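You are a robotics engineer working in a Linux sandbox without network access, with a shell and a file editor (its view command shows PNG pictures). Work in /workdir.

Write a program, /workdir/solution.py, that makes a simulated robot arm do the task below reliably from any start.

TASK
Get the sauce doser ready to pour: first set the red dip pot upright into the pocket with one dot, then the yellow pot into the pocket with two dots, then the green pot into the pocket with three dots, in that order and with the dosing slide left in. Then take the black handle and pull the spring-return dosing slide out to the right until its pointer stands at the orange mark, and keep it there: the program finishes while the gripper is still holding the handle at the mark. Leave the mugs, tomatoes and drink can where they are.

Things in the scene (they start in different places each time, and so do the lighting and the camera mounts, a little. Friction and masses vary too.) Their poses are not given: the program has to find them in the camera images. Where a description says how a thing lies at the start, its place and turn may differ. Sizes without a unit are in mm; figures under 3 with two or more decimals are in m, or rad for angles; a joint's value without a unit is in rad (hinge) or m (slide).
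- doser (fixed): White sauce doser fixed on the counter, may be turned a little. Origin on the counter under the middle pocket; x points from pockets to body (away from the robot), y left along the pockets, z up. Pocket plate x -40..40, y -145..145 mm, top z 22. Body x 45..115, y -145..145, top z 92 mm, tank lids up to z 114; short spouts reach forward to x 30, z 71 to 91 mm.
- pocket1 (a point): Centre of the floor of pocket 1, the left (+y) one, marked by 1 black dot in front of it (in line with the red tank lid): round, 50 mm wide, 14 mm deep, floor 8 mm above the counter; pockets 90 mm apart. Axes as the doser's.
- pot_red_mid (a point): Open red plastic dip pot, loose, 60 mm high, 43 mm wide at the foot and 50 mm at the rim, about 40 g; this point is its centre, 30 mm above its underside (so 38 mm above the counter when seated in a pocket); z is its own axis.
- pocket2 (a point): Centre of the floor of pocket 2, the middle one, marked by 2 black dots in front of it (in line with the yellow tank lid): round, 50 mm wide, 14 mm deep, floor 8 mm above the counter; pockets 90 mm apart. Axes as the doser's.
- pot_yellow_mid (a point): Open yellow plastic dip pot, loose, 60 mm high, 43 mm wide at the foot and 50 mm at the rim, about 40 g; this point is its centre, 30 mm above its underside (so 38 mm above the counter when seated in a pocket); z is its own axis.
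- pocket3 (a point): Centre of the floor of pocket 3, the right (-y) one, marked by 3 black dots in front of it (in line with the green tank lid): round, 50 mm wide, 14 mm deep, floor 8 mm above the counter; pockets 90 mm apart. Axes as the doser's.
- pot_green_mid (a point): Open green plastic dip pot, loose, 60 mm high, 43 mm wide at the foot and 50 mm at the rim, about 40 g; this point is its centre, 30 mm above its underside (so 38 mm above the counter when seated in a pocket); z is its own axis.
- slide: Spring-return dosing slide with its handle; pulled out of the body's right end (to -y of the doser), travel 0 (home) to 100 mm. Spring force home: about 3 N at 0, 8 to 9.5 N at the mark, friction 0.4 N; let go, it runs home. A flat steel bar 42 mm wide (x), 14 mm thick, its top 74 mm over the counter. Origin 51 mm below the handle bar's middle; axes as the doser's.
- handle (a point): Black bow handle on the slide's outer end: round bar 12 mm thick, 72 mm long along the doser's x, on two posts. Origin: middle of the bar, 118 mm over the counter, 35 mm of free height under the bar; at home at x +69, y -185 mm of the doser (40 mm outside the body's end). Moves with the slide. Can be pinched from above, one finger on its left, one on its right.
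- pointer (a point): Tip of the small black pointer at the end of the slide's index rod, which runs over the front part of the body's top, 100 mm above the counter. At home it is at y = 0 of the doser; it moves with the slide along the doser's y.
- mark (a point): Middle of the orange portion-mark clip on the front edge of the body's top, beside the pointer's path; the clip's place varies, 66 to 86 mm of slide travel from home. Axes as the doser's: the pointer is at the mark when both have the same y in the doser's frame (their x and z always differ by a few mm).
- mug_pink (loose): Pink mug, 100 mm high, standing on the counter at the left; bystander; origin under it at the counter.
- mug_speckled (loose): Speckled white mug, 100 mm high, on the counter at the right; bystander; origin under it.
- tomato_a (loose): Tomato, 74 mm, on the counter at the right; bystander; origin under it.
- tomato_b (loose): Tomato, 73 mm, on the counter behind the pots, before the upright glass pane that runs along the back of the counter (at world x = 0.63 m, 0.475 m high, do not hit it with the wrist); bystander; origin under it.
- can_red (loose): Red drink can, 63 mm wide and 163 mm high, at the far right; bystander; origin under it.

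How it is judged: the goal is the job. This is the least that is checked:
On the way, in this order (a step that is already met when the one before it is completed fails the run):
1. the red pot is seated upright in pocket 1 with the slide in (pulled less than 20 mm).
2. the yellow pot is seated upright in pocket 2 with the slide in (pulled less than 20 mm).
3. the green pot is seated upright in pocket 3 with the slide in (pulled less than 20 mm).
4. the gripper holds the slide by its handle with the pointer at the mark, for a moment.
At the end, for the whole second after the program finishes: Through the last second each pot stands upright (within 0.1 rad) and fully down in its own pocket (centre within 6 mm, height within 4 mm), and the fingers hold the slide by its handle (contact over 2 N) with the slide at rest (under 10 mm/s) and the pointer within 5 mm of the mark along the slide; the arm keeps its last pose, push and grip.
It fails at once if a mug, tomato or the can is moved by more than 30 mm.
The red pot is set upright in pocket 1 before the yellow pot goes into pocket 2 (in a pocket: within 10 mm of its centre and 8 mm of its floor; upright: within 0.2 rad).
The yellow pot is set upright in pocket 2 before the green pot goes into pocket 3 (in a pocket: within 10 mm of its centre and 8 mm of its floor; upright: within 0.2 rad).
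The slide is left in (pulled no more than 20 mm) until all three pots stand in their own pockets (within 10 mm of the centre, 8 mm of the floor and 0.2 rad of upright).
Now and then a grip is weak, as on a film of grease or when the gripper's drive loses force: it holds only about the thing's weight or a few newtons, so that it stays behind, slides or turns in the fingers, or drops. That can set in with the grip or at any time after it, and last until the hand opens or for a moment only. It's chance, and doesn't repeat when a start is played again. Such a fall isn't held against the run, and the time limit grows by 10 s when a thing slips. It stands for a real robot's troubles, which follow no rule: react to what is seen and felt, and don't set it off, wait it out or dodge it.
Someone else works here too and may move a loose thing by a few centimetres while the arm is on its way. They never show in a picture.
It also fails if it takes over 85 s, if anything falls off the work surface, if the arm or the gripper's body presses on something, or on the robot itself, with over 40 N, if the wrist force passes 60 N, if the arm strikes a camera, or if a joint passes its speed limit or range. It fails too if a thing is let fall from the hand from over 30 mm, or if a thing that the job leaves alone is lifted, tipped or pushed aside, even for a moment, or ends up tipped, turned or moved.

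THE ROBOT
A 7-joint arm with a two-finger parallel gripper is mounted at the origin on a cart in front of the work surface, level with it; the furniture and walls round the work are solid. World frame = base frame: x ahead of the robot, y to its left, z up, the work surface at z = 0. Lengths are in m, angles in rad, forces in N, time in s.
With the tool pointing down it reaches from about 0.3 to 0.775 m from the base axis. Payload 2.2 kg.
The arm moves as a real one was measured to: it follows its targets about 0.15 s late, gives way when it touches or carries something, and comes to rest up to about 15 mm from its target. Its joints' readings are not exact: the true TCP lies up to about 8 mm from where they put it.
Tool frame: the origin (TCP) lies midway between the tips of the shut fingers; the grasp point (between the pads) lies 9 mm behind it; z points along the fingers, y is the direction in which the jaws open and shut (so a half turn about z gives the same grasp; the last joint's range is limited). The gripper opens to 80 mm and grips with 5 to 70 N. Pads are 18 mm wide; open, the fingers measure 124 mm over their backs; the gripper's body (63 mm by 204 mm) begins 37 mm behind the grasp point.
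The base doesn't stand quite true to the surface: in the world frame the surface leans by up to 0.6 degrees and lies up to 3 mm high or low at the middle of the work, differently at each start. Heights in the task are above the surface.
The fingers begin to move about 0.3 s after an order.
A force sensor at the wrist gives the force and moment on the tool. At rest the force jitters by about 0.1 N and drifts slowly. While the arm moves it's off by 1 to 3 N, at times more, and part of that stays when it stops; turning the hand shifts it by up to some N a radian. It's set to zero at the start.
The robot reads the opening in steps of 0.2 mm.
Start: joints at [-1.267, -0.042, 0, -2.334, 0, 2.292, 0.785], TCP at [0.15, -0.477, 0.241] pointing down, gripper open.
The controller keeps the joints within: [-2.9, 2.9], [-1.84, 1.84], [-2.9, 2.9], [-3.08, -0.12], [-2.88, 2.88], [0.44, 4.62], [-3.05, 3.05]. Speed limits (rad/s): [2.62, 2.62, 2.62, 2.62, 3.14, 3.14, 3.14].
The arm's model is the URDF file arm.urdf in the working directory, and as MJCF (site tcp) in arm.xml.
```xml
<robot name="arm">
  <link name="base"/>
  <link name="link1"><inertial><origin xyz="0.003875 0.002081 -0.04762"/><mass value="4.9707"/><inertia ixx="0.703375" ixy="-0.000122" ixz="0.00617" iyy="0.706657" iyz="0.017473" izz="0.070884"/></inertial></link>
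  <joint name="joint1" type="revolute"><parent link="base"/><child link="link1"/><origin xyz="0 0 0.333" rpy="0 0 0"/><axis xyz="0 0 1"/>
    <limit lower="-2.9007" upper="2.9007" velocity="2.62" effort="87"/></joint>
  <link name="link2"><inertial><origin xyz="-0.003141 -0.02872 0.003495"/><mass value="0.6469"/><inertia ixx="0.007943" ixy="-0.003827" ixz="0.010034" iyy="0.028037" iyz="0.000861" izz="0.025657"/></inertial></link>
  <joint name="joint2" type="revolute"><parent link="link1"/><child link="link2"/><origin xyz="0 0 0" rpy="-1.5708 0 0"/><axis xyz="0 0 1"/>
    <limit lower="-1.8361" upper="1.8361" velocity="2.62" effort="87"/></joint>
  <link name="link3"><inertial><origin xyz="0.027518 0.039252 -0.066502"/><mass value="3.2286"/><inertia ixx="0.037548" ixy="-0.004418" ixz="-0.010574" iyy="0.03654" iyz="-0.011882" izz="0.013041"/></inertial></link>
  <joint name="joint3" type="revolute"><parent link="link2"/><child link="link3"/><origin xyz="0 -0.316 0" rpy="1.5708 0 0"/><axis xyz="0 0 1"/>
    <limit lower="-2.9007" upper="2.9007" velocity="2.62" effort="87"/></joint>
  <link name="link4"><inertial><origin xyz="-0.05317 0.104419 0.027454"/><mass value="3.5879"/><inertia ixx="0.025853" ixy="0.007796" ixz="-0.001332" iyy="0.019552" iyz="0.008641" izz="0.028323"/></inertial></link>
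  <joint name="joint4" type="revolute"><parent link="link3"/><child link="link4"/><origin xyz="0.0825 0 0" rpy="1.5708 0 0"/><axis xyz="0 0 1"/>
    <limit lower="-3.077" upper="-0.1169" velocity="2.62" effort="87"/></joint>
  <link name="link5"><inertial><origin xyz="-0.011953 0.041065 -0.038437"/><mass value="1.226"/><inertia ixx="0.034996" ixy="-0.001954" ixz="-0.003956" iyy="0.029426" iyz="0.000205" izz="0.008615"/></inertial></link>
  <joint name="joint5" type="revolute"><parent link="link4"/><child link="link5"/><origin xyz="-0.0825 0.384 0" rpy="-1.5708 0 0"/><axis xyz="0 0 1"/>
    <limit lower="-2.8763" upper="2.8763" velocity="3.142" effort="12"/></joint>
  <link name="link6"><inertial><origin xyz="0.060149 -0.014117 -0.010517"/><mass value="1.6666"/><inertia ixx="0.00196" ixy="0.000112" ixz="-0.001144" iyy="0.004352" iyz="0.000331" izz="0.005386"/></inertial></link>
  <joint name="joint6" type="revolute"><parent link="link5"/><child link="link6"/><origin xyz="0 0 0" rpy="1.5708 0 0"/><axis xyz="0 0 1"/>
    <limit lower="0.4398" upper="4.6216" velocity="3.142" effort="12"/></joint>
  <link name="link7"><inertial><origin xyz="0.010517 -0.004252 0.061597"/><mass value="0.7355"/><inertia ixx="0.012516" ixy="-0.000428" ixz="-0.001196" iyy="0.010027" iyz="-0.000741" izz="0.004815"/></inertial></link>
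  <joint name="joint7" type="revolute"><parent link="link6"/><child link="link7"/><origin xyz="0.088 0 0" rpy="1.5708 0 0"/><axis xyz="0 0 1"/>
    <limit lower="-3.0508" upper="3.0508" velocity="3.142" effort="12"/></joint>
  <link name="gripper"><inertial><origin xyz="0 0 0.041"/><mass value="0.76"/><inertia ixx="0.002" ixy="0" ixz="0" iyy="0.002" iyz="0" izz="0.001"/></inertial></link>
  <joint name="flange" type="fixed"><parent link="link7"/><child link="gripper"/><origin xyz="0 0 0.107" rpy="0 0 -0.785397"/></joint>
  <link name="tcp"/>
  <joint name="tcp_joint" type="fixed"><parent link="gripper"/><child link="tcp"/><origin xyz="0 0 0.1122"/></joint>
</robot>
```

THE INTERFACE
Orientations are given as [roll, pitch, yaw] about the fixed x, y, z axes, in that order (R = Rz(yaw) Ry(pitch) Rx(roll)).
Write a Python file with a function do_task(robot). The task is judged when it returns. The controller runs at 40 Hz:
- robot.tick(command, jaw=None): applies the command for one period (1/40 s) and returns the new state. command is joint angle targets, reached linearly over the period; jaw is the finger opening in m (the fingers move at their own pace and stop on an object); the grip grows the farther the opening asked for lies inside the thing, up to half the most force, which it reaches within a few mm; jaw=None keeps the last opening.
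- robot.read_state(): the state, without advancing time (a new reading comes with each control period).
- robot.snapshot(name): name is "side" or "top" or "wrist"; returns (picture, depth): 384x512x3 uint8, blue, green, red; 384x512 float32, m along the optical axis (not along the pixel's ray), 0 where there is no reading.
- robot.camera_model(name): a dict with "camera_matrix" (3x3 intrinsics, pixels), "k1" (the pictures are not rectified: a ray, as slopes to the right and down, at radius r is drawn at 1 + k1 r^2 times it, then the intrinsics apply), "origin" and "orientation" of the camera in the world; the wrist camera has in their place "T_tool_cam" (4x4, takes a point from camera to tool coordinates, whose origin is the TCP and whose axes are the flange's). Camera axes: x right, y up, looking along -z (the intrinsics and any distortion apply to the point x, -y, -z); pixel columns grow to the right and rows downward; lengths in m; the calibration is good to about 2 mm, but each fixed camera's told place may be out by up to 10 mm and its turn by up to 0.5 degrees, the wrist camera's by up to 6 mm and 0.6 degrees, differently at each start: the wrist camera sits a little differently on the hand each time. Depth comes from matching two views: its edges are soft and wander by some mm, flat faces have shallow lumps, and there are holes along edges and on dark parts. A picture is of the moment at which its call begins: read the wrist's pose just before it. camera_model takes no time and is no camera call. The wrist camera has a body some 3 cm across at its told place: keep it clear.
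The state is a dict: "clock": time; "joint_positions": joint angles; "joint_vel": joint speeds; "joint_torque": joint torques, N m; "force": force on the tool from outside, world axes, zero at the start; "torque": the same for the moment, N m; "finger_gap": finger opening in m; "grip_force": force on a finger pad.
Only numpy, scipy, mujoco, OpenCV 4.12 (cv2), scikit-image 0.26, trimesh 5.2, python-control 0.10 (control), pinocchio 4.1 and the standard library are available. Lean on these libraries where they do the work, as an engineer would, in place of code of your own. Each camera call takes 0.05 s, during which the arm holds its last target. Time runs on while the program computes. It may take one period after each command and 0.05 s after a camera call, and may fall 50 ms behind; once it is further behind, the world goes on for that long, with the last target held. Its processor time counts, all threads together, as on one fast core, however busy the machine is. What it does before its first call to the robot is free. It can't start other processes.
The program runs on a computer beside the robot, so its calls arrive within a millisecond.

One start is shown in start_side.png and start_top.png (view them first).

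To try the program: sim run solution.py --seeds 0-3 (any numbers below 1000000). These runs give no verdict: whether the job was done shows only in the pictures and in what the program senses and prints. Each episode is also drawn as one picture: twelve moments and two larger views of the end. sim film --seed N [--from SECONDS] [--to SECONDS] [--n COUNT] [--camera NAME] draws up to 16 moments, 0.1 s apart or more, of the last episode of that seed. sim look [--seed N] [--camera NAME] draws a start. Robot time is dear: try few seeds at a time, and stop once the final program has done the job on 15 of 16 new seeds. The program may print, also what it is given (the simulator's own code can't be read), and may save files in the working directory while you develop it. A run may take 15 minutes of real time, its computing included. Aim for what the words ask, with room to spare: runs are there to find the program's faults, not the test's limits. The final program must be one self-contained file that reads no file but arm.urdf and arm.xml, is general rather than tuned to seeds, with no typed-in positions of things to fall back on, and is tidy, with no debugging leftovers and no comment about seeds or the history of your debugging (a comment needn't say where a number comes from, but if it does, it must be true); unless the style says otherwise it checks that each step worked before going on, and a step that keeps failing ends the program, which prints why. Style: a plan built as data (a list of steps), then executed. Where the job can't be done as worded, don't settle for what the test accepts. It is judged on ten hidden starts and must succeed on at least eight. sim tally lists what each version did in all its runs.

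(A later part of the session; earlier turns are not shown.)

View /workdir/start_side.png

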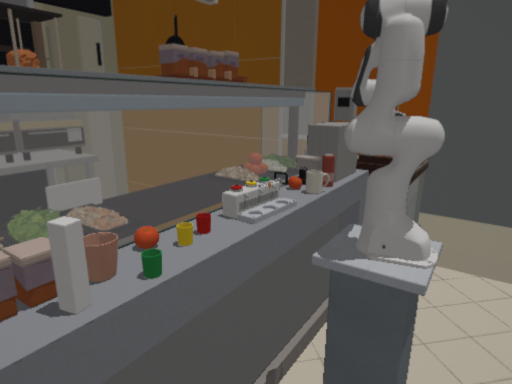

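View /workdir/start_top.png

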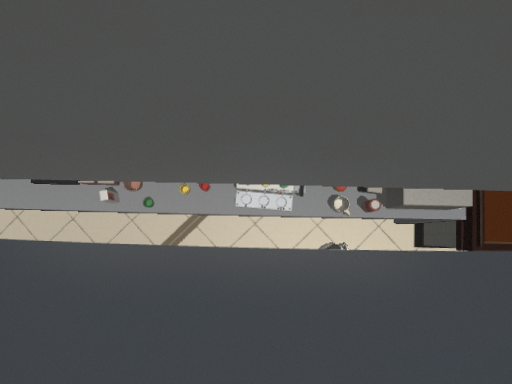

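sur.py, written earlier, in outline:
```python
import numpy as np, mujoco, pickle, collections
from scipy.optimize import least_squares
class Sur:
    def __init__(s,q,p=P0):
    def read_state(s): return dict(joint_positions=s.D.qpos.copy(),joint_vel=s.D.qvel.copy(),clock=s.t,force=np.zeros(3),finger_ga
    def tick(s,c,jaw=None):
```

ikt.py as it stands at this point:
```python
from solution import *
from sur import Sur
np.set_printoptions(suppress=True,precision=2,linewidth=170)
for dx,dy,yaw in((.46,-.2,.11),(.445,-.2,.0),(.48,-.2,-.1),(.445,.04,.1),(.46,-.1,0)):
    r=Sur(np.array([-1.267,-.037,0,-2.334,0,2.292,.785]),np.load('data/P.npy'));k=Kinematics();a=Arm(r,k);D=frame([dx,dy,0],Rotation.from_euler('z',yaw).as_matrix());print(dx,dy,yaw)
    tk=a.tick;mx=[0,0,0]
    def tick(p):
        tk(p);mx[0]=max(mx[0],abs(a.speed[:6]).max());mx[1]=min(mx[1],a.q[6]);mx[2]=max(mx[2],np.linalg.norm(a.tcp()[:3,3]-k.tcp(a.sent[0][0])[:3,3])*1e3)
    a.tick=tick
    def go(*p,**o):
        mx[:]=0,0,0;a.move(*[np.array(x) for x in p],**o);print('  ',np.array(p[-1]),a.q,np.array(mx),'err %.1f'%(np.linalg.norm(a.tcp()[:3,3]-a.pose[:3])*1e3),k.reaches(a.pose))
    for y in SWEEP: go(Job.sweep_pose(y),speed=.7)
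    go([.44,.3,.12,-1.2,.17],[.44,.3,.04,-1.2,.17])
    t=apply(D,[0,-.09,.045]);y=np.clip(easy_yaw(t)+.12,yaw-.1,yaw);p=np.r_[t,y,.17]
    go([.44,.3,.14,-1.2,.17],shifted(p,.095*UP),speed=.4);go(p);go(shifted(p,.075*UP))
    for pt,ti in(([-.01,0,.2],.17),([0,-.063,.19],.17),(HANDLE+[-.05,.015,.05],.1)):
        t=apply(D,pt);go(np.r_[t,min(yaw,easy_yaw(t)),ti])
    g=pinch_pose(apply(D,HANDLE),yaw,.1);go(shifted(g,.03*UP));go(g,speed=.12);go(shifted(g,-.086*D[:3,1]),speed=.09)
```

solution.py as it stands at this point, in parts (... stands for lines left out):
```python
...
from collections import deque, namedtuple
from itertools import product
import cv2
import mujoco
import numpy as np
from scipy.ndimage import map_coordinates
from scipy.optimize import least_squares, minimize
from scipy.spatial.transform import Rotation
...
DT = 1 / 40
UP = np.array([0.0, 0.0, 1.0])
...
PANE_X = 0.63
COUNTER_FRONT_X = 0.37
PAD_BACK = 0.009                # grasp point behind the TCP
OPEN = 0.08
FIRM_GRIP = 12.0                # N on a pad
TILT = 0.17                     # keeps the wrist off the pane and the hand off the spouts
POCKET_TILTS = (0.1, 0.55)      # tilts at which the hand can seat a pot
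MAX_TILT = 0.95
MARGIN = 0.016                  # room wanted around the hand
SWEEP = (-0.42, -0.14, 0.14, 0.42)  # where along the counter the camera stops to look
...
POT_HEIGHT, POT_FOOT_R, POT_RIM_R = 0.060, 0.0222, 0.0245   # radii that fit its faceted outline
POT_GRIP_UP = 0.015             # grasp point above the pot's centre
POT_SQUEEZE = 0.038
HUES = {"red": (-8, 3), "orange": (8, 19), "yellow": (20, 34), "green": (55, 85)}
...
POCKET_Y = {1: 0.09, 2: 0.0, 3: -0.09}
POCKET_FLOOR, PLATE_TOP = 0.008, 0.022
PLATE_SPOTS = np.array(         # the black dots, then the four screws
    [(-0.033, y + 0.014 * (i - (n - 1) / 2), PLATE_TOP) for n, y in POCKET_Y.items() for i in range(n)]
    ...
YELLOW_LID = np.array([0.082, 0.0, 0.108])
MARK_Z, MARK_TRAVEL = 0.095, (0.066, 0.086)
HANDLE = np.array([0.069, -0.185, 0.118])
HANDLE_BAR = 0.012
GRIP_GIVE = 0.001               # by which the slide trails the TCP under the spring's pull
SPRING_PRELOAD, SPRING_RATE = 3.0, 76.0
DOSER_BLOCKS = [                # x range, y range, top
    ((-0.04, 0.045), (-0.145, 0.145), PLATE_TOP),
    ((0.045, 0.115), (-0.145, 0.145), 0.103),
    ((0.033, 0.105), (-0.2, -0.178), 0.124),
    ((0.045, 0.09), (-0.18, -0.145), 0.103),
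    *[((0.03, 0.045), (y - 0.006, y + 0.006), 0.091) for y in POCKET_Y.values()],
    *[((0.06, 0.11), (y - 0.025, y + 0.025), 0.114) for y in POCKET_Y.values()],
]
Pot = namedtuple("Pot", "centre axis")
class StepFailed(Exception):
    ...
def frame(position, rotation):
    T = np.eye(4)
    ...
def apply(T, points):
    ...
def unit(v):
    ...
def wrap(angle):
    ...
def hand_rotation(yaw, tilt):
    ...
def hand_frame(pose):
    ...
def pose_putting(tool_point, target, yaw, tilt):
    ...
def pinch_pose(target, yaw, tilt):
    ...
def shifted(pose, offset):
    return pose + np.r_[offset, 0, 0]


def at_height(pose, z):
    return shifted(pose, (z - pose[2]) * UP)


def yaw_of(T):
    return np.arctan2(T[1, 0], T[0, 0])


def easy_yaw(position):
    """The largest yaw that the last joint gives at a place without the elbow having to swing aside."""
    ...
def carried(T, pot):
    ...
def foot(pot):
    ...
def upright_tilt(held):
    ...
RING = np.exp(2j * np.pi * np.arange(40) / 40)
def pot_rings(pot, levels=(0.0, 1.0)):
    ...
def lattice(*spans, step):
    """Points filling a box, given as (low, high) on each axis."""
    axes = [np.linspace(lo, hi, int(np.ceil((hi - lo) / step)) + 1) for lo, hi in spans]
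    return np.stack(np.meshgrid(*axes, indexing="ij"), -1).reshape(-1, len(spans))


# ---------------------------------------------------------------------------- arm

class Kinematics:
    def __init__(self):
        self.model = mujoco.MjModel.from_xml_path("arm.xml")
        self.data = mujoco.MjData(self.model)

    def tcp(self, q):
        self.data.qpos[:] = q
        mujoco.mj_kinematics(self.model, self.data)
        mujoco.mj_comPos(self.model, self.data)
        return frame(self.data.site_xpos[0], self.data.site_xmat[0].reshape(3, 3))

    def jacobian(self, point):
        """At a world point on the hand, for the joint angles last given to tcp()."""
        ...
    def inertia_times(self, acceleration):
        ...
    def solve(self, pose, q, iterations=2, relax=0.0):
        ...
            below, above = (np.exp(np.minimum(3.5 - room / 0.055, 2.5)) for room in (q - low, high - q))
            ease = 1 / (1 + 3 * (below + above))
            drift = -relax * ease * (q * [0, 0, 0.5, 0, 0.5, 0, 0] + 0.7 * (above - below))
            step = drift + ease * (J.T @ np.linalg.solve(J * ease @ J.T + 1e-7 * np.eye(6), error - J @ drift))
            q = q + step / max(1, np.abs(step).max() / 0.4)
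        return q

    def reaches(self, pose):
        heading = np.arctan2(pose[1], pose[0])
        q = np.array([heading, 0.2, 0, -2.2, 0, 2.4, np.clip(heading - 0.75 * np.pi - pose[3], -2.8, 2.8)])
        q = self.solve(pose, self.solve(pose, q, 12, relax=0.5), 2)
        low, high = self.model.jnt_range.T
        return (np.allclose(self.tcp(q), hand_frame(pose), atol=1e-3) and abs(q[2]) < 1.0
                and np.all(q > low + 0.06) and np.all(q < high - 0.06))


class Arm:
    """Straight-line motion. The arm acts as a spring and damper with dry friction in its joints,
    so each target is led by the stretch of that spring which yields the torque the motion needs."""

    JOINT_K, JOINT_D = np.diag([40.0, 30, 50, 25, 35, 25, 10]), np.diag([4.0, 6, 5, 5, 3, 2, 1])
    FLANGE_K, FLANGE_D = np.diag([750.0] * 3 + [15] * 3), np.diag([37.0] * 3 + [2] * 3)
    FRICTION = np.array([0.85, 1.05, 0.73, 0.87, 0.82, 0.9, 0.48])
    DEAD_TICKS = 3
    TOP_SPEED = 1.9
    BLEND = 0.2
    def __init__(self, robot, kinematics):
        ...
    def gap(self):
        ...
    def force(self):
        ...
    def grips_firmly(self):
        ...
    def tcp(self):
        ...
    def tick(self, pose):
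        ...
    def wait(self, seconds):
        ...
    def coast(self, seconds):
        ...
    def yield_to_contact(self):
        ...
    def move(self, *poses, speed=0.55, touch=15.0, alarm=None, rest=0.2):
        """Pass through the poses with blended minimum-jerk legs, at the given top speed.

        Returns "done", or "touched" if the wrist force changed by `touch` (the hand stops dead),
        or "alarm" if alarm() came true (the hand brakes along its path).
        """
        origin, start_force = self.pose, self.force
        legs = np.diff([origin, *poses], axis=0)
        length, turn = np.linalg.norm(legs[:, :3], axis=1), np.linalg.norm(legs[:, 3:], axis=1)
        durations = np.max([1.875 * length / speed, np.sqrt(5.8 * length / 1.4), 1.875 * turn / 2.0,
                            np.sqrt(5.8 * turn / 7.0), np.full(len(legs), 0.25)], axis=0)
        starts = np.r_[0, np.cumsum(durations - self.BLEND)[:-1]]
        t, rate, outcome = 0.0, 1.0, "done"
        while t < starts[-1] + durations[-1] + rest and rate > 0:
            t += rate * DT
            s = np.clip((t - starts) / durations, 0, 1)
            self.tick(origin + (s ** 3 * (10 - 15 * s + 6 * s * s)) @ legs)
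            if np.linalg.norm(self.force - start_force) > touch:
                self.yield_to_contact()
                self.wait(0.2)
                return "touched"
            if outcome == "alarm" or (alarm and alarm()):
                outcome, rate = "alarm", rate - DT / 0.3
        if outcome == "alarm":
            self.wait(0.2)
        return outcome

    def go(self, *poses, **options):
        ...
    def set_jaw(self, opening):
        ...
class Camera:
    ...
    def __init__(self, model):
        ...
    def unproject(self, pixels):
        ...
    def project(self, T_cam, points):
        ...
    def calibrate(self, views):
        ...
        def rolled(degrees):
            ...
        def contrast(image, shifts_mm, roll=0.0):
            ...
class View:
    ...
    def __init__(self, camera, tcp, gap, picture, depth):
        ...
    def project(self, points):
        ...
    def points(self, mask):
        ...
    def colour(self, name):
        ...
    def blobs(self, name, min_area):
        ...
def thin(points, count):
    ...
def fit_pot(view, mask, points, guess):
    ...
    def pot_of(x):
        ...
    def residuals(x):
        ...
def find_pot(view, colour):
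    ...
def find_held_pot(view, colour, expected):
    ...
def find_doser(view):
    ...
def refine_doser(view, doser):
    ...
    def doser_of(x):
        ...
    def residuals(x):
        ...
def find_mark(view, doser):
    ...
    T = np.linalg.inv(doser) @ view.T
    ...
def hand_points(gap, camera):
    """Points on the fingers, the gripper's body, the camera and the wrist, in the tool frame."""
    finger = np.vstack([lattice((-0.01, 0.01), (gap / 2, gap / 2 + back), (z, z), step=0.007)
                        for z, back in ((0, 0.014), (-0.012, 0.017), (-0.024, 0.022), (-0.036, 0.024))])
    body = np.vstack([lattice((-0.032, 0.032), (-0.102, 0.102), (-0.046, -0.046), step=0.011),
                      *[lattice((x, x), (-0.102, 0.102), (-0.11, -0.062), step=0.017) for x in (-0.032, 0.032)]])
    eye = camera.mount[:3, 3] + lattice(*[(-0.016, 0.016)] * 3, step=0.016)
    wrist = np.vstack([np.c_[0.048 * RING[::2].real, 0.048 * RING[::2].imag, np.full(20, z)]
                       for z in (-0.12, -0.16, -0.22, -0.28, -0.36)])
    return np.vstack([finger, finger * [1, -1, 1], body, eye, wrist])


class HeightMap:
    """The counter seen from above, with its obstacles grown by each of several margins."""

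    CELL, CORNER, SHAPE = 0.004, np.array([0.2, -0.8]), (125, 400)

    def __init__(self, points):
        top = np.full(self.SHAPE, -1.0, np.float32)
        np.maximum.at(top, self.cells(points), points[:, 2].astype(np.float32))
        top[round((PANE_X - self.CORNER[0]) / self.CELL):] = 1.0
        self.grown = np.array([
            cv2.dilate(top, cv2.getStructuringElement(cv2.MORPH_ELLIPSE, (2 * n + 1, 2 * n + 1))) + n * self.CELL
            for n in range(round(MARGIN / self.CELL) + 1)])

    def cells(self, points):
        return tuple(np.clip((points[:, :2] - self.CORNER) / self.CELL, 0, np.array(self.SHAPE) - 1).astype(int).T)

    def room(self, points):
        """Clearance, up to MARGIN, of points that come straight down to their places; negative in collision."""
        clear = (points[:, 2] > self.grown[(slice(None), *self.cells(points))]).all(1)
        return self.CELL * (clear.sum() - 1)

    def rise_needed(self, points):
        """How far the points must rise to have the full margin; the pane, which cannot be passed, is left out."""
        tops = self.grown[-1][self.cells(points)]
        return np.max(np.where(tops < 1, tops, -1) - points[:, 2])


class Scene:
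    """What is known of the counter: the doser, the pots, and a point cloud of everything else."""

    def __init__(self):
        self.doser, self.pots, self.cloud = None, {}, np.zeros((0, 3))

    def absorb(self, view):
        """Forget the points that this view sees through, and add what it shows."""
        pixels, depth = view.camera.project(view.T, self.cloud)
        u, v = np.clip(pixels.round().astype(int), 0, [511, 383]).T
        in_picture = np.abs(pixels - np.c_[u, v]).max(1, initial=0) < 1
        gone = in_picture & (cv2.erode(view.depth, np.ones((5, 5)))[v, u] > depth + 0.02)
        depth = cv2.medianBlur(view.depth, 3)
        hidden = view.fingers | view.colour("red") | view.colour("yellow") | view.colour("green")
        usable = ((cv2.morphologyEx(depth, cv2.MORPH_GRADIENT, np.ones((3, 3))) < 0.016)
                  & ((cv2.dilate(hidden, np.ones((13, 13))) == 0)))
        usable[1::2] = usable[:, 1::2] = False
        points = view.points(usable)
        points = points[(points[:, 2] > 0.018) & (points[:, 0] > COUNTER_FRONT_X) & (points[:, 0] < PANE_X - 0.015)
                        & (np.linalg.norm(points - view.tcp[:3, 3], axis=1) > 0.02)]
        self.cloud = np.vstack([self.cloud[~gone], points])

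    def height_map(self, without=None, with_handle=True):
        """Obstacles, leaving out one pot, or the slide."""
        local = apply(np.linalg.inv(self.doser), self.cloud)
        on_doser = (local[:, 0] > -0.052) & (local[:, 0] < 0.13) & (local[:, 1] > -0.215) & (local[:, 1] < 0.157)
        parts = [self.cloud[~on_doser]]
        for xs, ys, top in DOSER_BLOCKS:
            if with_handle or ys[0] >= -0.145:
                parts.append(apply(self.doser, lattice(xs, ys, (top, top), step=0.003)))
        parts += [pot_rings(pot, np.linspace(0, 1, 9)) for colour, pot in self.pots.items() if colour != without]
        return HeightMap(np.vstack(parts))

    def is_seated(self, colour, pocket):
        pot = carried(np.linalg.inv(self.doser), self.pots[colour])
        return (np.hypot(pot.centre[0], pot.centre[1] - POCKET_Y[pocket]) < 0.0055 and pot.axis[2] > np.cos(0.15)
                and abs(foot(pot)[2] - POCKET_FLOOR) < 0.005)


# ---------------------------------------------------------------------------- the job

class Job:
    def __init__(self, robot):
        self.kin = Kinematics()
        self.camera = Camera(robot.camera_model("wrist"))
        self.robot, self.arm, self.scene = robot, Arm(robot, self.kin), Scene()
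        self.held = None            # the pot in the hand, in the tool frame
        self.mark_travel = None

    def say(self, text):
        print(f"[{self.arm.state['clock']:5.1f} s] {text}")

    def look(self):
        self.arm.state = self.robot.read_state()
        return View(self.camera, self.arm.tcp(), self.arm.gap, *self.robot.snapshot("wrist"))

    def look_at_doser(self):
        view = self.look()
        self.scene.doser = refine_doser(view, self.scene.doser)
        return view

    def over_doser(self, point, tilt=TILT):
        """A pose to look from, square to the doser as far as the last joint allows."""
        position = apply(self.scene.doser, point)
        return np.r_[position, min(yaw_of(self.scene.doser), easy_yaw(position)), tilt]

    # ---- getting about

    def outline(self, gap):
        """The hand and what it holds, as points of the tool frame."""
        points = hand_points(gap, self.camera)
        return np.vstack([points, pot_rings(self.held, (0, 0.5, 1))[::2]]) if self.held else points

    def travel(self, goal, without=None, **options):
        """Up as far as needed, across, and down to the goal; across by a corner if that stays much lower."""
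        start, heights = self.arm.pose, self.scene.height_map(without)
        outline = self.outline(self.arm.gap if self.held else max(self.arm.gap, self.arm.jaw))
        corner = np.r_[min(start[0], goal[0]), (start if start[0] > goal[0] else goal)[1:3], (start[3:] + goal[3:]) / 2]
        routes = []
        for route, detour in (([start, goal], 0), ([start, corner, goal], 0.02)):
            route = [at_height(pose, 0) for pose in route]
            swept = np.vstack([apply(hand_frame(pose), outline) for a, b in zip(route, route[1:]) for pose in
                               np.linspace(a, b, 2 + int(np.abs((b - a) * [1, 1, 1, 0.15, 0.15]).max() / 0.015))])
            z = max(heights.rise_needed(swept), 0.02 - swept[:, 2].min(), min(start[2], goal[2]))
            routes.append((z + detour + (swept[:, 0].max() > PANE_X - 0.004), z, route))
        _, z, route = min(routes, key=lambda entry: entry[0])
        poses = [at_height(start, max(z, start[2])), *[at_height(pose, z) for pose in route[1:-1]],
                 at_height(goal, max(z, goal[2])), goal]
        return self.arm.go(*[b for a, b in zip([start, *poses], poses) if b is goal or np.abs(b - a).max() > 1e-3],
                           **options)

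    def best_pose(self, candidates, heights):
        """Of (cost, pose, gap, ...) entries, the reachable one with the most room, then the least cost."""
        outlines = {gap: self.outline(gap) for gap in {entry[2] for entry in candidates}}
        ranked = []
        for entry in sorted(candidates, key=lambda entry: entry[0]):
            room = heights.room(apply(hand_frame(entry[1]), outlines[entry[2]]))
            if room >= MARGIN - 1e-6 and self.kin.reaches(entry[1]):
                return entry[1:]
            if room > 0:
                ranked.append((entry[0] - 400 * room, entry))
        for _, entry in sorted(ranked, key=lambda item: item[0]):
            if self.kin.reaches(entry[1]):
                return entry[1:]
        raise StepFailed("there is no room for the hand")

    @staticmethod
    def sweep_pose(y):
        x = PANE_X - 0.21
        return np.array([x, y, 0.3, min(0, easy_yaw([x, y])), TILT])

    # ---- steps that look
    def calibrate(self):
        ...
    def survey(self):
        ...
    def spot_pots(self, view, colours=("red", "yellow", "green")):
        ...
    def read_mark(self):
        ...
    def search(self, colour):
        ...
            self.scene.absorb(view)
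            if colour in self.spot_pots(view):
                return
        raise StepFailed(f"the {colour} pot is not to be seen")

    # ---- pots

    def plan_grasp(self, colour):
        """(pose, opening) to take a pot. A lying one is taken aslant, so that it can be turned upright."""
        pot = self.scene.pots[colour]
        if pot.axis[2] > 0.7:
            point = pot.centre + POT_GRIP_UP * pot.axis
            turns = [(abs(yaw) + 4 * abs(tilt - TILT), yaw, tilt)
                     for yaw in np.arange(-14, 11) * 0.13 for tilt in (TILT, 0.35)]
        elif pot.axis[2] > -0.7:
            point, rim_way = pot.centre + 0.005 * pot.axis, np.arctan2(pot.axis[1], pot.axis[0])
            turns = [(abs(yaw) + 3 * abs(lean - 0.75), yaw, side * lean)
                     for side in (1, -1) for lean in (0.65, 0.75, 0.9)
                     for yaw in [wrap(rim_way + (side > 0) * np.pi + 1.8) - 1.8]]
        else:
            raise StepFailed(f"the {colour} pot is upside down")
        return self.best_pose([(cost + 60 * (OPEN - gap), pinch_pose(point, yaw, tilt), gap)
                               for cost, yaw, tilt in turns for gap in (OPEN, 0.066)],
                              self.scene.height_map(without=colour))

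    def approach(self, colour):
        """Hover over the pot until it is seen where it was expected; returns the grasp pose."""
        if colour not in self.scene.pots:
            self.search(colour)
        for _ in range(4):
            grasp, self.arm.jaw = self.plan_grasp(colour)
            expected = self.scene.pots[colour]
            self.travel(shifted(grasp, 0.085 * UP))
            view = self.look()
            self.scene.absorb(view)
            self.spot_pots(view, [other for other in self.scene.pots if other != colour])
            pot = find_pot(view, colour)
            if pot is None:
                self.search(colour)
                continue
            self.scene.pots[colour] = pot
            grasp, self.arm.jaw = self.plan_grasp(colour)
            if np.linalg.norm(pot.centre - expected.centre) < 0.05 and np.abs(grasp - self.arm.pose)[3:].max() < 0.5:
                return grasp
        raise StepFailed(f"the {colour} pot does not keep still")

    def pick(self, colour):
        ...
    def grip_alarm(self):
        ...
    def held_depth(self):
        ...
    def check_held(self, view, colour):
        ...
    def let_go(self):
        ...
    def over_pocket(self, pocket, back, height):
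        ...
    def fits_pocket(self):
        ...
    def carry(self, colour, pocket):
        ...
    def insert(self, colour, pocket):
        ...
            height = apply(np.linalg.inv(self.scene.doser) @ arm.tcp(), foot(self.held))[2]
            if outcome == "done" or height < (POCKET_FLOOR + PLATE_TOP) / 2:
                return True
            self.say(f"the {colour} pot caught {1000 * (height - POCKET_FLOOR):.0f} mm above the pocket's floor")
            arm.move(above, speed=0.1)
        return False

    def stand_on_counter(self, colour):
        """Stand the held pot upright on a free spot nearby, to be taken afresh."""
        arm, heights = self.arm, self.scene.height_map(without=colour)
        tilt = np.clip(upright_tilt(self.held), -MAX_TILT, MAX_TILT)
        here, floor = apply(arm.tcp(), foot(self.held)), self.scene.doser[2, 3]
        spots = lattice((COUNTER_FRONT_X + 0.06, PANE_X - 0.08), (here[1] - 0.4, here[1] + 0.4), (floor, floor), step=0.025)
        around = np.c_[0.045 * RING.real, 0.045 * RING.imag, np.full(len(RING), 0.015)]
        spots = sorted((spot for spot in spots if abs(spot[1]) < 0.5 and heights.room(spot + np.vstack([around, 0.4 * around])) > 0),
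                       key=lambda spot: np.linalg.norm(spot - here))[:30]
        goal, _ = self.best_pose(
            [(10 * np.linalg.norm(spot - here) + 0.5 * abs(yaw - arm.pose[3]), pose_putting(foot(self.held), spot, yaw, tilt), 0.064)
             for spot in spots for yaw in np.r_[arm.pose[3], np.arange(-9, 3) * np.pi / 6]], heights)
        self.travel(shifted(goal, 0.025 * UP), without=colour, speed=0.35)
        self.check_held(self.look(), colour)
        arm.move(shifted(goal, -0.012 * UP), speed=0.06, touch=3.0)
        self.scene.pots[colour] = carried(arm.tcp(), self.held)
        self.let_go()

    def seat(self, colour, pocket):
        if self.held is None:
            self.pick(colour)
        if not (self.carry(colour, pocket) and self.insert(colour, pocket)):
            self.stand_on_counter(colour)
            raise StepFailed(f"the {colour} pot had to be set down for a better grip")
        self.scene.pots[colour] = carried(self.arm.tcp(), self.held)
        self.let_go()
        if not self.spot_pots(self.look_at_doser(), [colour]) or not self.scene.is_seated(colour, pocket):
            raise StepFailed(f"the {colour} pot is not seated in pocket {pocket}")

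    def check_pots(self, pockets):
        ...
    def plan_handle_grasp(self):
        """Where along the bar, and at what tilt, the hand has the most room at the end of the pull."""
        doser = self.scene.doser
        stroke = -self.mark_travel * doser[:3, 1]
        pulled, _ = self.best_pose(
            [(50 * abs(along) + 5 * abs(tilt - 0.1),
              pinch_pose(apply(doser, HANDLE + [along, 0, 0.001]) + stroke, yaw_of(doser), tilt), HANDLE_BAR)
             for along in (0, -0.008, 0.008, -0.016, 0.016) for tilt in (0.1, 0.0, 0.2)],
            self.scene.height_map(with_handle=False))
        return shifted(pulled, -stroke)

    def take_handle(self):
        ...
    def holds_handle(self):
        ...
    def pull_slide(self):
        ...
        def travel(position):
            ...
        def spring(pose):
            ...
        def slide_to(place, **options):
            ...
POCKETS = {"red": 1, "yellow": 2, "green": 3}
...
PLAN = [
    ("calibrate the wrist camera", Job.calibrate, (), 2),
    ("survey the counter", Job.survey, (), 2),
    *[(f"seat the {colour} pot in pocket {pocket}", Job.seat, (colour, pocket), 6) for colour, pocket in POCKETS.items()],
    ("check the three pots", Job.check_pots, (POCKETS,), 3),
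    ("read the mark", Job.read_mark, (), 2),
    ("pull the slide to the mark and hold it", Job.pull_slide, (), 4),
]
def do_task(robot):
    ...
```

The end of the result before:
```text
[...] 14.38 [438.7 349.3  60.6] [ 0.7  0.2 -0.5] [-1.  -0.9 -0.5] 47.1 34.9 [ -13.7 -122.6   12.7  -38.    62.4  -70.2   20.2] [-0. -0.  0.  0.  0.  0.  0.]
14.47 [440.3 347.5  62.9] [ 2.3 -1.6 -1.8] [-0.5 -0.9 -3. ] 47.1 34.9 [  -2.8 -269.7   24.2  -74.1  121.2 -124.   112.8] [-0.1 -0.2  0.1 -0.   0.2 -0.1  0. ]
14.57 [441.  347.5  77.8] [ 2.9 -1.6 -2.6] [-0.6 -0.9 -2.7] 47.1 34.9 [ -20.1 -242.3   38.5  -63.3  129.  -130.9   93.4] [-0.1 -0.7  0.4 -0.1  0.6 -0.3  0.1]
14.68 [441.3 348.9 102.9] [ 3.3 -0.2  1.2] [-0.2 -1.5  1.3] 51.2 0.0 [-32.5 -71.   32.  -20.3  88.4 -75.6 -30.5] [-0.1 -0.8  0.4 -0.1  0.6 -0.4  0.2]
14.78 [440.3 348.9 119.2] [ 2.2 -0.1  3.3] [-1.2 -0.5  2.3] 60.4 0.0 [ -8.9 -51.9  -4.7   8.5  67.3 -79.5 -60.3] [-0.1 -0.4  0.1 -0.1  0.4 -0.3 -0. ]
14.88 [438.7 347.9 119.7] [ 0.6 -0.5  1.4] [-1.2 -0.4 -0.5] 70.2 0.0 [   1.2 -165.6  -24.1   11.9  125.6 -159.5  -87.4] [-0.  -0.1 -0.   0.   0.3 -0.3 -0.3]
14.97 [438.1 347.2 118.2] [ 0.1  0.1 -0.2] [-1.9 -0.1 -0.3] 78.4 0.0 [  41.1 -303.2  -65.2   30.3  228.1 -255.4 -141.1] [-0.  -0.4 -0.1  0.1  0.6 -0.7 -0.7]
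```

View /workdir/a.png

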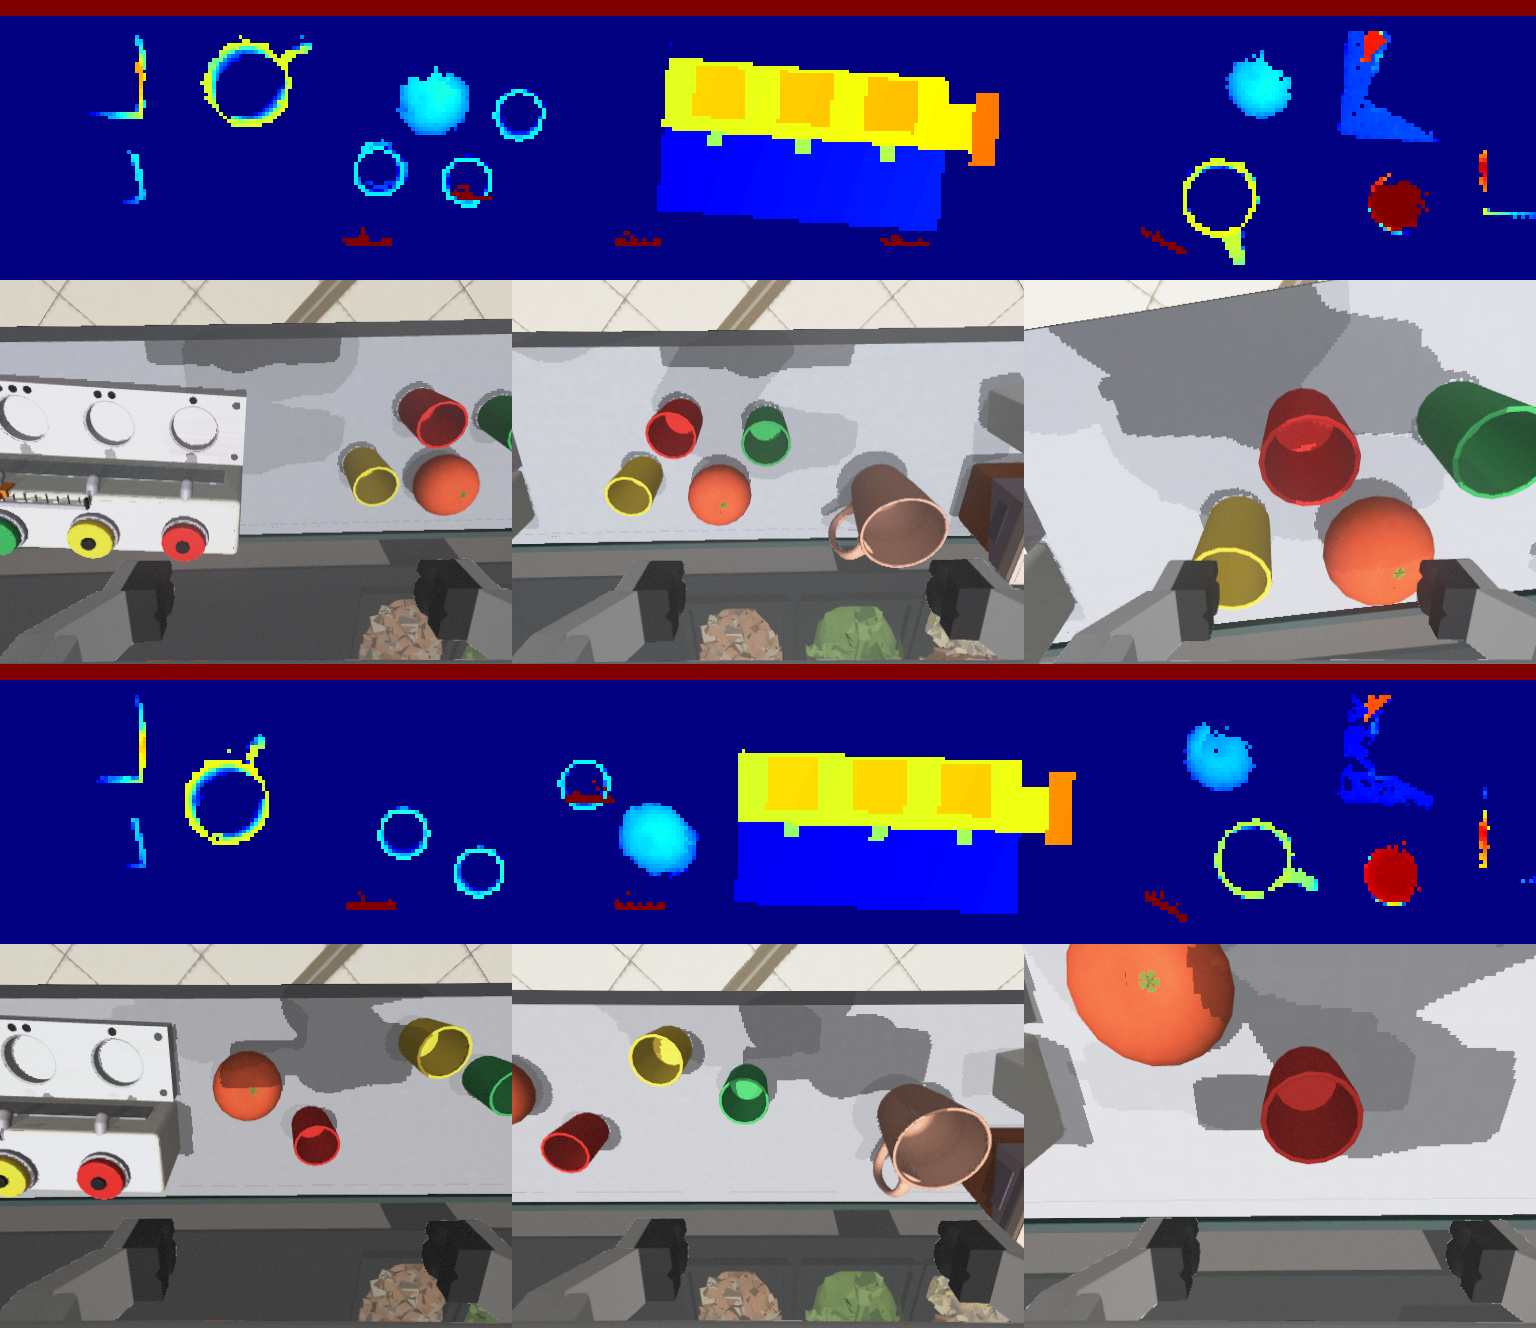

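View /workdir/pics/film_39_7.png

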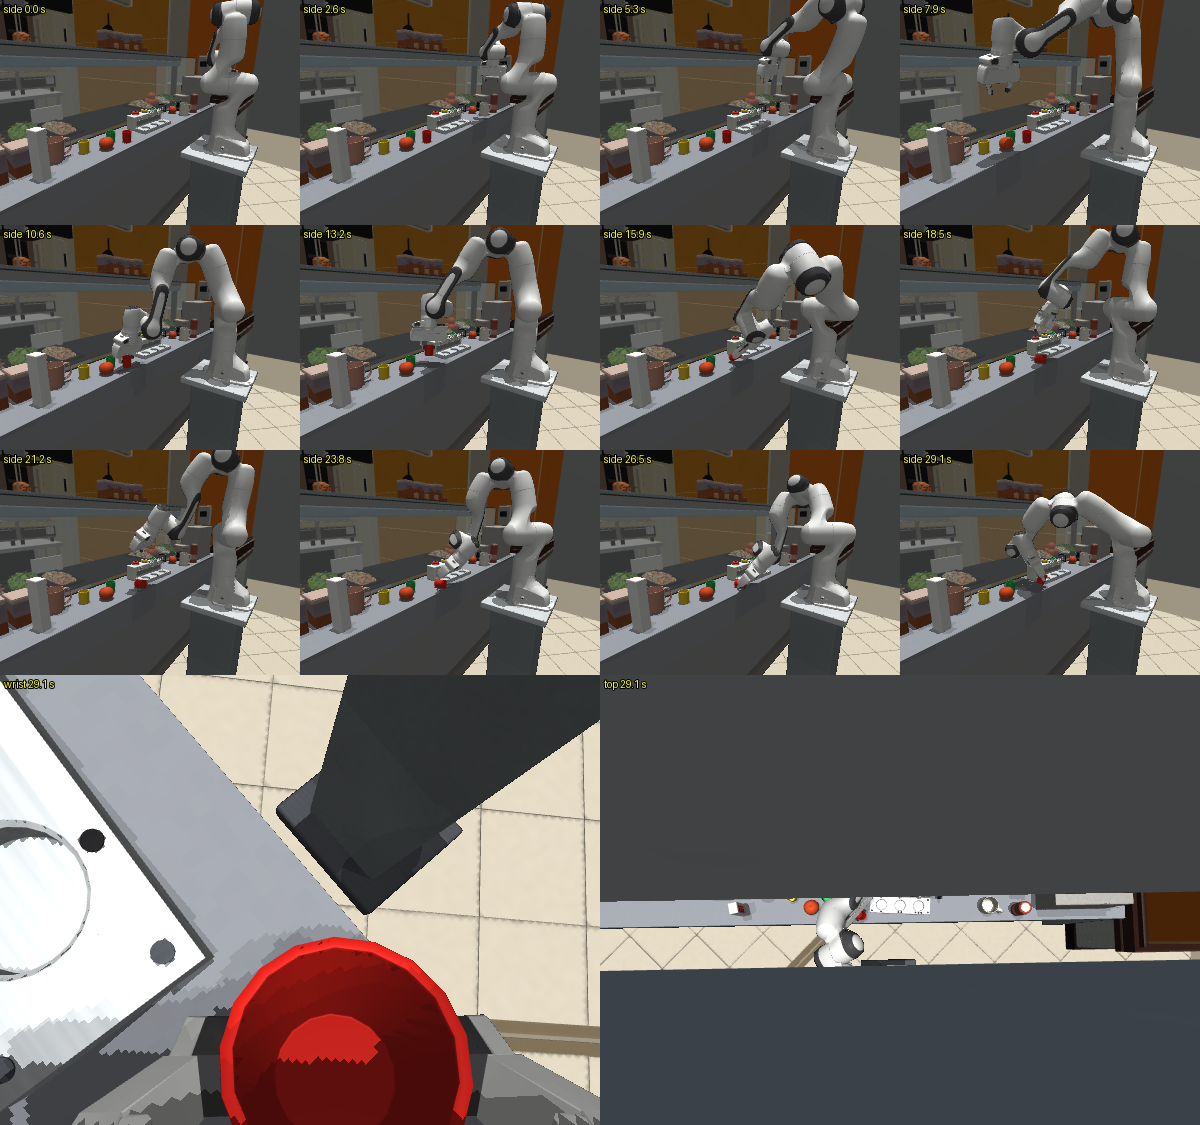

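```bash
cd /workdir; python3 - <<'E'
s=open('solution.py').read()
def rep(a,b,new):
    global s
    i=s.index(a);j=s.index(b,i);s=s[:i]+new+s[j:]
def sub(a,b):
    global s
    assert a in s,a
    s=s.replace(a,b)
sub("class Kinematics:\n",'''class Kinematics:
    LINK_BALLS = [              # link, centre, radius: balls that stand for the forearm and the wrist
        ("link5", (0, 0, -0.22), 0.06), ("link5", (0, 0.075, -0.1), 0.045), ("link5", (0, 0.075, 0), 0.058),
        ("link6", (0, 0, 0), 0.056), ("link6", (0.088, 0.035, 0.005), 0.05)]
    BALL = np.array([unit(np.array(d)) for d in product((-1, 0, 1), (-1, 0, 1), (-1, 0)) if any(d)])

''')
rep("    def reaches(self","class Arm:",'''    def link_points(self):
        """Points on the forearm and the wrist, for the joint angles last given to tcp()."""
        bodies = [(self.data.body(name), centre, radius) for name, centre, radius in self.LINK_BALLS]
        return np.vstack([b.xpos + b.xmat.reshape(3, 3) @ centre + radius * self.BALL for b, centre, radius in bodies])

    def can_follow(self, poses, q, heights):
        """Whether the arm, from q, gets through closely spaced poses smoothly, within its range and clear of things."""
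        low, high = self.model.jnt_range.T
        for pose in poses:
            before, q = q, self.solve(pose, self.solve(pose, q, relax=0.06), 1)
            if (np.abs(self.tcp(q) - hand_frame(pose)).max() > 0.003 or np.abs(q - before).max() > 0.4
                    or np.any(q < low + 0.025) or np.any(q > high - 0.025) or heights.room(self.link_points()) <= 0):
                return False
        return True


''')
sub('''def yaw_of(T)''','''def in_steps(route):
    """Closely spaced poses along a route."""
    return np.vstack([np.linspace(a, b, 2 + int(np.abs((b - a) * [1, 1, 1, 0.15, 0.15]).max() / 0.015))[1:]
                      for a, b in zip(route, route[1:])])


def yaw_of(T)''')
rep("        t, rate, outcome = 0.0","    def go(",'''        t, pace, brake, outcome = 0.0, 1.0, 1.0, "done"
        while t < starts[-1] + durations[-1] + rest and brake > 0:
            pace = min(1.0, pace * min(1.04, 0.9 * self.TOP_SPEED / max(np.abs(self.speed).max(), 1e-6)))
            t += pace * brake * DT
            s = np.clip((t - starts) / durations, 0, 1)
            self.tick(origin + (s ** 3 * (10 - 15 * s + 6 * s * s)) @ legs)
            if np.linalg.norm(self.force - start_force) > touch:
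                self.yield_to_contact()
                self.wait(0.2)
                return "touched"
            if outcome == "alarm" or (alarm and alarm()):
                outcome, brake = "alarm", brake - DT / 0.3
        if outcome == "alarm":
            self.wait(0.2)
        return outcome

''')
sub("1.875 * turn / 2.0","1.875 * turn / 2.1")
rep("        usable[1::2] = ","    def height_map",'''        usable[1::2] = usable[:, 1::2] = usable[-16:] = False
        points = view.points(usable)
        on_hand = np.all(np.abs(apply(np.linalg.inv(view.tcp), points) + [0, 0, 0.05]) < [0.045, 0.11, 0.058], axis=1)
        on_counter = (points[:, 2] > 0.018) & (points[:, 0] > COUNTER_FRONT_X) & (points[:, 0] < PANE_X - 0.015)
        self.cloud = np.vstack([self.cloud[~gone], points[on_counter & ~on_hand]])

''')
rep("        on_doser = (local","        for xs, ys, top",'''        modelled = (local[:, 0] > -0.052) & (local[:, 0] < 0.13) & (local[:, 1] > -0.215) & (local[:, 1] < 0.157)
        for pot in self.pots.values():
            height = (self.cloud - pot.centre) @ pot.axis
            radius = np.linalg.norm(self.cloud - pot.centre - np.outer(height, pot.axis), axis=1)
            modelled |= (np.abs(height) < POT_HEIGHT / 2 + 0.008) & (radius < POT_RIM_R + 0.008)
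        parts = [self.cloud[~modelled]]
''')
rep("    def travel(self","    @staticmethod",'''    def find_route(self, goal, heights):
        """Poses that lead up as far as needed, across, and down to the goal; None if the arm can follow none.

        The way across is straight, or round a corner, or away from the pane with the hand upright while it turns.
        """
        start = self.arm.pose
        outline = self.outline(self.arm.gap if self.held else max(self.arm.gap, self.arm.jaw))
        corner = np.r_[min(start[0], goal[0]), max(start, goal, key=lambda p: p[0])[1:3], (start[3:] + goal[3:]) / 2]
        upright = [np.r_[min(pose[0], PANE_X - 0.15), pose[1:4], 0] for pose in (start, goal)]
        routes = []
        for vias, detour in (([], 0), ([corner], 0.02), (upright, 0.2)):
            flat = [at_height(pose, 0) for pose in (start, *vias, goal)]
            swept = np.vstack([apply(hand_frame(pose), outline) for pose in in_steps(flat)])
            z = max(heights.rise_needed(swept), 0.02 - swept[:, 2].min(), min(start[2], goal[2]))
            if swept[:, 0].max() < PANE_X - 0.002:
                poses = [at_height(start, max(z, start[2])), *[at_height(pose, z) for pose in vias],
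                         at_height(goal, max(z, goal[2])), goal]
                routes.append((z + detour, poses))
        for _, poses in sorted(routes, key=lambda route: route[0]):
            if self.kin.can_follow(in_steps([start, *poses]), self.arm.q, heights):
                return [b for a, b in zip([start, *poses], poses) if np.abs(b - a).max() > 1e-4] or [goal]
        return None

    def travel(self, goal, without=None, **options):
        route = self.find_route(goal, self.scene.height_map(without))
        if route is None:
            raise StepFailed("there is no way for the arm to get there")
        return self.arm.go(*route, **options)

    def best_pose(self, candidates, heights, floor):
        """Of (cost, pose, opening) entries, the (pose, opening) that is best by cost and room, and can be reached."""
        outlines = {gap: hand_points(gap, self.camera) for gap in {entry[2] for entry in candidates}}
        ranked = []
        for cost, pose, gap in candidates:
            points = apply(hand_frame(pose), outlines[gap])
            room = heights.room(points)
            if room > 0 and points[:, 2].min() > floor + 0.004:
                ranked.append((cost - 400 * room, pose, gap))
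        for _, pose, gap in sorted(ranked, key=lambda entry: entry[0])[:60]:
            if self.find_route(pose, heights):
                return pose, gap
        raise StepFailed("there is no room for the hand")

''')
rep("    def plan_grasp(","    def approach(",'''    def plan_grasp(self, colour):
        """(pose, opening) to take a pot. A fallen one is taken aslant, so that the hand can turn it up."""
        pot = self.scene.pots[colour]
        yaws = np.arange(-14, 11) * 0.13
        if pot.axis[2] > 0.7:
            along, turns = POT_GRIP_UP, [(4 * (tilt - TILT), yaw, tilt) for yaw in yaws for tilt in (TILT, 0.35)]
        elif pot.axis[2] < -0.7:
            along, turns = -0.012, [(0, yaw, tilt) for yaw in yaws for tilt in (0.7, -0.7)]
        else:
            rim_way = np.arctan2(pot.axis[1], pot.axis[0])
            along = 0.011
            turns = [(3 * abs(lean - 0.65) + 6 * (lean < 0.25), wrap(rim_way + (side > 0) * np.pi + 1.8) - 1.8, side * lean)
                     for side in (1, -1) for lean in (0.65, 0.5, 0.3, 0, -0.25)]
        point = pot.centre + along * pot.axis
        return self.best_pose(
            [(cost + abs(yaw) + 0.5 * abs(yaw - self.arm.pose[3]) + 60 * (OPEN - gap), pinch_pose(point, yaw, tilt), gap)
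             for cost, yaw, tilt in turns for gap in (OPEN, 0.066)],
            self.scene.height_map(without=colour), pot_rings(pot)[:, 2].min())

''')
rep("    def stand_on_counter","    def seat(",'''    def set_down(self, colour):
        """Put the held pot on a free spot nearby, to be taken afresh.

        It is stood up, or so nearly that it rocks onto its foot. If the hand cannot tilt that far,
        it is laid down with its rim away from the pane, from where the next grasp can turn it up.
        """
        arm, heights = self.arm, self.scene.height_map(without=colour)
        needed = upright_tilt(self.held)
        standing = abs(needed) < MAX_TILT + 0.4
        tilt = np.clip(needed if standing else needed - np.sign(needed) * np.pi / 2, -MAX_TILT, MAX_TILT)
        here, floor = apply(arm.tcp(), self.held.centre), self.scene.doser[2, 3]
        z = floor + ((self.held.centre - pot_rings(self.held)) @ hand_rotation(0, tilt)[2]).max()
        patch = lattice((-0.03, 0.03), (-0.03, 0.03), (0.015 - z, 0.015 - z), step=0.01)
        spots = [spot for spot in lattice((COUNTER_FRONT_X + 0.08, PANE_X - 0.1), (-0.5, 0.5), (z, z), step=0.028)
                 if heights.room(spot + patch) > 0.006]
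        candidates = []
        for spot in sorted(spots, key=lambda spot: np.linalg.norm(spot - here))[:24]:
            for yaw in np.r_[arm.pose[3], np.arange(-9, 3) * np.pi / 6]:
                rim_to_pane = (hand_rotation(yaw, tilt) @ self.held.axis)[0]
                if standing or -0.9 < rim_to_pane < -0.2:
                    candidates.append((10 * np.linalg.norm(spot - here) + 0.5 * abs(yaw - arm.pose[3]),
                                       pose_putting(self.held.centre, spot, yaw, tilt), 0.064))
        goal, _ = self.best_pose(candidates, heights, floor)
        self.travel(shifted(goal, 0.022 * UP), without=colour, speed=0.33)
        self.check_held(self.look(), colour)
        arm.move(shifted(goal, -0.008 * UP), speed=0.05, touch=3.0)
        pot = carried(arm.tcp(), self.held)
        self.scene.pots[colour] = Pot(pot.centre, UP) if standing else pot
        self.let_go()

''')
sub("self.stand_on_counter(colour)","self.set_down(colour)")
sub("self.scene.height_map(with_handle=False))","self.scene.height_map(with_handle=False), doser[2, 3])")
open('solution.py','w').write(s)
t=open('topple.txt').read().replace("j.best_pose(c,h)","j.best_pose(c,h,fl)").replace("    j.pick('red')","    if j.held is None: j.pick('red')\n    pass")
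open('topple.txt','w').write(t)
E
cat > ikt.py <<'E'
from solution import *
from sur import Sur
import pickle,time,glob
np.set_printoptions(suppress=True,precision=2,linewidth=170)
cm=pickle.load(open('data/r_21479597.pkl','rb'))['cm']
def mk(dx,dy,yaw):
    r=Sur(np.array([-1.267,-.037,0,-2.334,0,2.292,.785]),np.load('data/P.npy'));r.camera_model=lambda n:cm
    j=Job(r);j.scene.doser=frame([dx,dy,0],Rotation.from_euler('z',yaw).as_matrix());a=j.arm;tk=a.tick;j.mx=mx=[0,9,0,0]
    def tick(p):
        tk(p);q=a.state['joint_positions'];lo,hi=j.kin.model.jnt_range.T;T=a.tcp();mx[3]=max(mx[3],j.kin.link_points()[:,0].max());mx[0]=max(mx[0],abs(a.state['joint_vel']).max());mx[1]=min(mx[1],(q-lo).min(),(hi-q).min());mx[2]=max(mx[2],np.linalg.norm(T[:3,3]-j.kin.tcp(a.sent[0][0])[:3,3])*1e3)
    a.tick=tick
    for y in SWEEP:a.go(j.sweep_pose(y))
    return j
def grab(j,c):
    g,_=j.plan_grasp(c);j.travel(shifted(g,.085*UP));j.travel(shifted(g,.042*UP),without=c);j.arm.move(g);j.held=carried(np.linalg.inv(j.arm.tcp()),j.scene.pots[c]);j.arm.go(shifted(g,.018*UP));return g
if __name__=='__main__':
  for dx,dy,yaw in((.46,-.21,.12),(.44,-.21,.05),(.49,-.21,.1),(.48,-.2,-.12),(.44,.04,.12),(.44,-.1,.12)):
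    j=mk(dx,dy,yaw)
    try:
      j.scene.pots=dict(red=Pot(np.array([.58,.5,.03]),UP),yellow=Pot(np.array([.42,.27,.03]),UP),green=Pot(np.array([.58,.3,.03]),UP))
      for c,k in POCKETS.items():
        grab(j,c);assert j.carry(c,k);j.arm.move(j.over_pocket(k,.001,.008));j.scene.pots[c]=carried(j.arm.tcp(),j.held);j.held=None;j.arm.go(shifted(j.arm.pose,[-.008,0,.075]))
      j.travel(j.over_doser([-.01,0,.2]));eye=j.over_doser([-.08,-.076,.265]);j.travel(pose_putting(j.camera.mount[:3,3],eye[:3],eye[3],TILT));j.mark_travel=.086
      j.travel(j.over_doser(HANDLE+[-.05,.015,.05],.1));g=j.plan_handle_grasp();j.arm.go(shifted(g,.03*UP),g);j.arm.go(shifted(g,-.087*j.scene.doser[:3,1]),speed=.09)
      print(dx,dy,yaw,np.array(j.mx),g)
    except StepFailed as e: print(dx,dy,yaw,'FAIL',e,c,j.arm.pose)
  rng=np.random.default_rng(0)
  for n in range(30):
    j=mk(.46,-.1,0);a=rng.uniform(-3.14,3.14);p=np.array([rng.uniform(.41,.58),rng.uniform(.11,.45),.024]);j.scene.pots=dict(red=Pot(p,np.array([np.cos(a),np.sin(a),0.])) if n>2 else Pot(p+[0,0,.006],-UP))
    j.check_held=lambda *a:None;j.look=lambda:None;t0=j.arm.state['clock'];o=[];w=time.time()
    try:
        for k in range(3):
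            if j.scene.pots['red'].axis[2]>.7:break
            g=grab(j,'red');j.set_down('red');p2=j.scene.pots['red'];j.scene.pots['red']=Pot(p2.centre+.008*UP,p2.axis);o+=[g[3:],j.arm.pose[3:]]
        print(p,'%.2f'%a,'ok' if j.scene.pots['red'].axis[2]>.7 else 'NO',np.array(j.mx),'%.0f s'%(j.arm.state['clock']-t0),*o)
    except StepFailed as e: print(p,'%.2f'%a,'FAIL',e,o,j.held is not None,j.arm.pose)
E
time python3 ikt.py
```

```text
Traceback (most recent call last):
  File "/workdir/ikt.py", line 22, in <module>
    grab(j,c);assert j.carry(c,k);j.arm.move(j.over_pocket(k,.001,.008));j.scene.pots[c]=carried(j.arm.tcp(),j.held);j.held=None;j.arm.go(shifted(j.arm.pose,[-.008,0,.075]))
                     ~~~~~~~^^^^^
AssertionError

real	0m1.221s
user	0m1.369s
sys	0m0.176s
```

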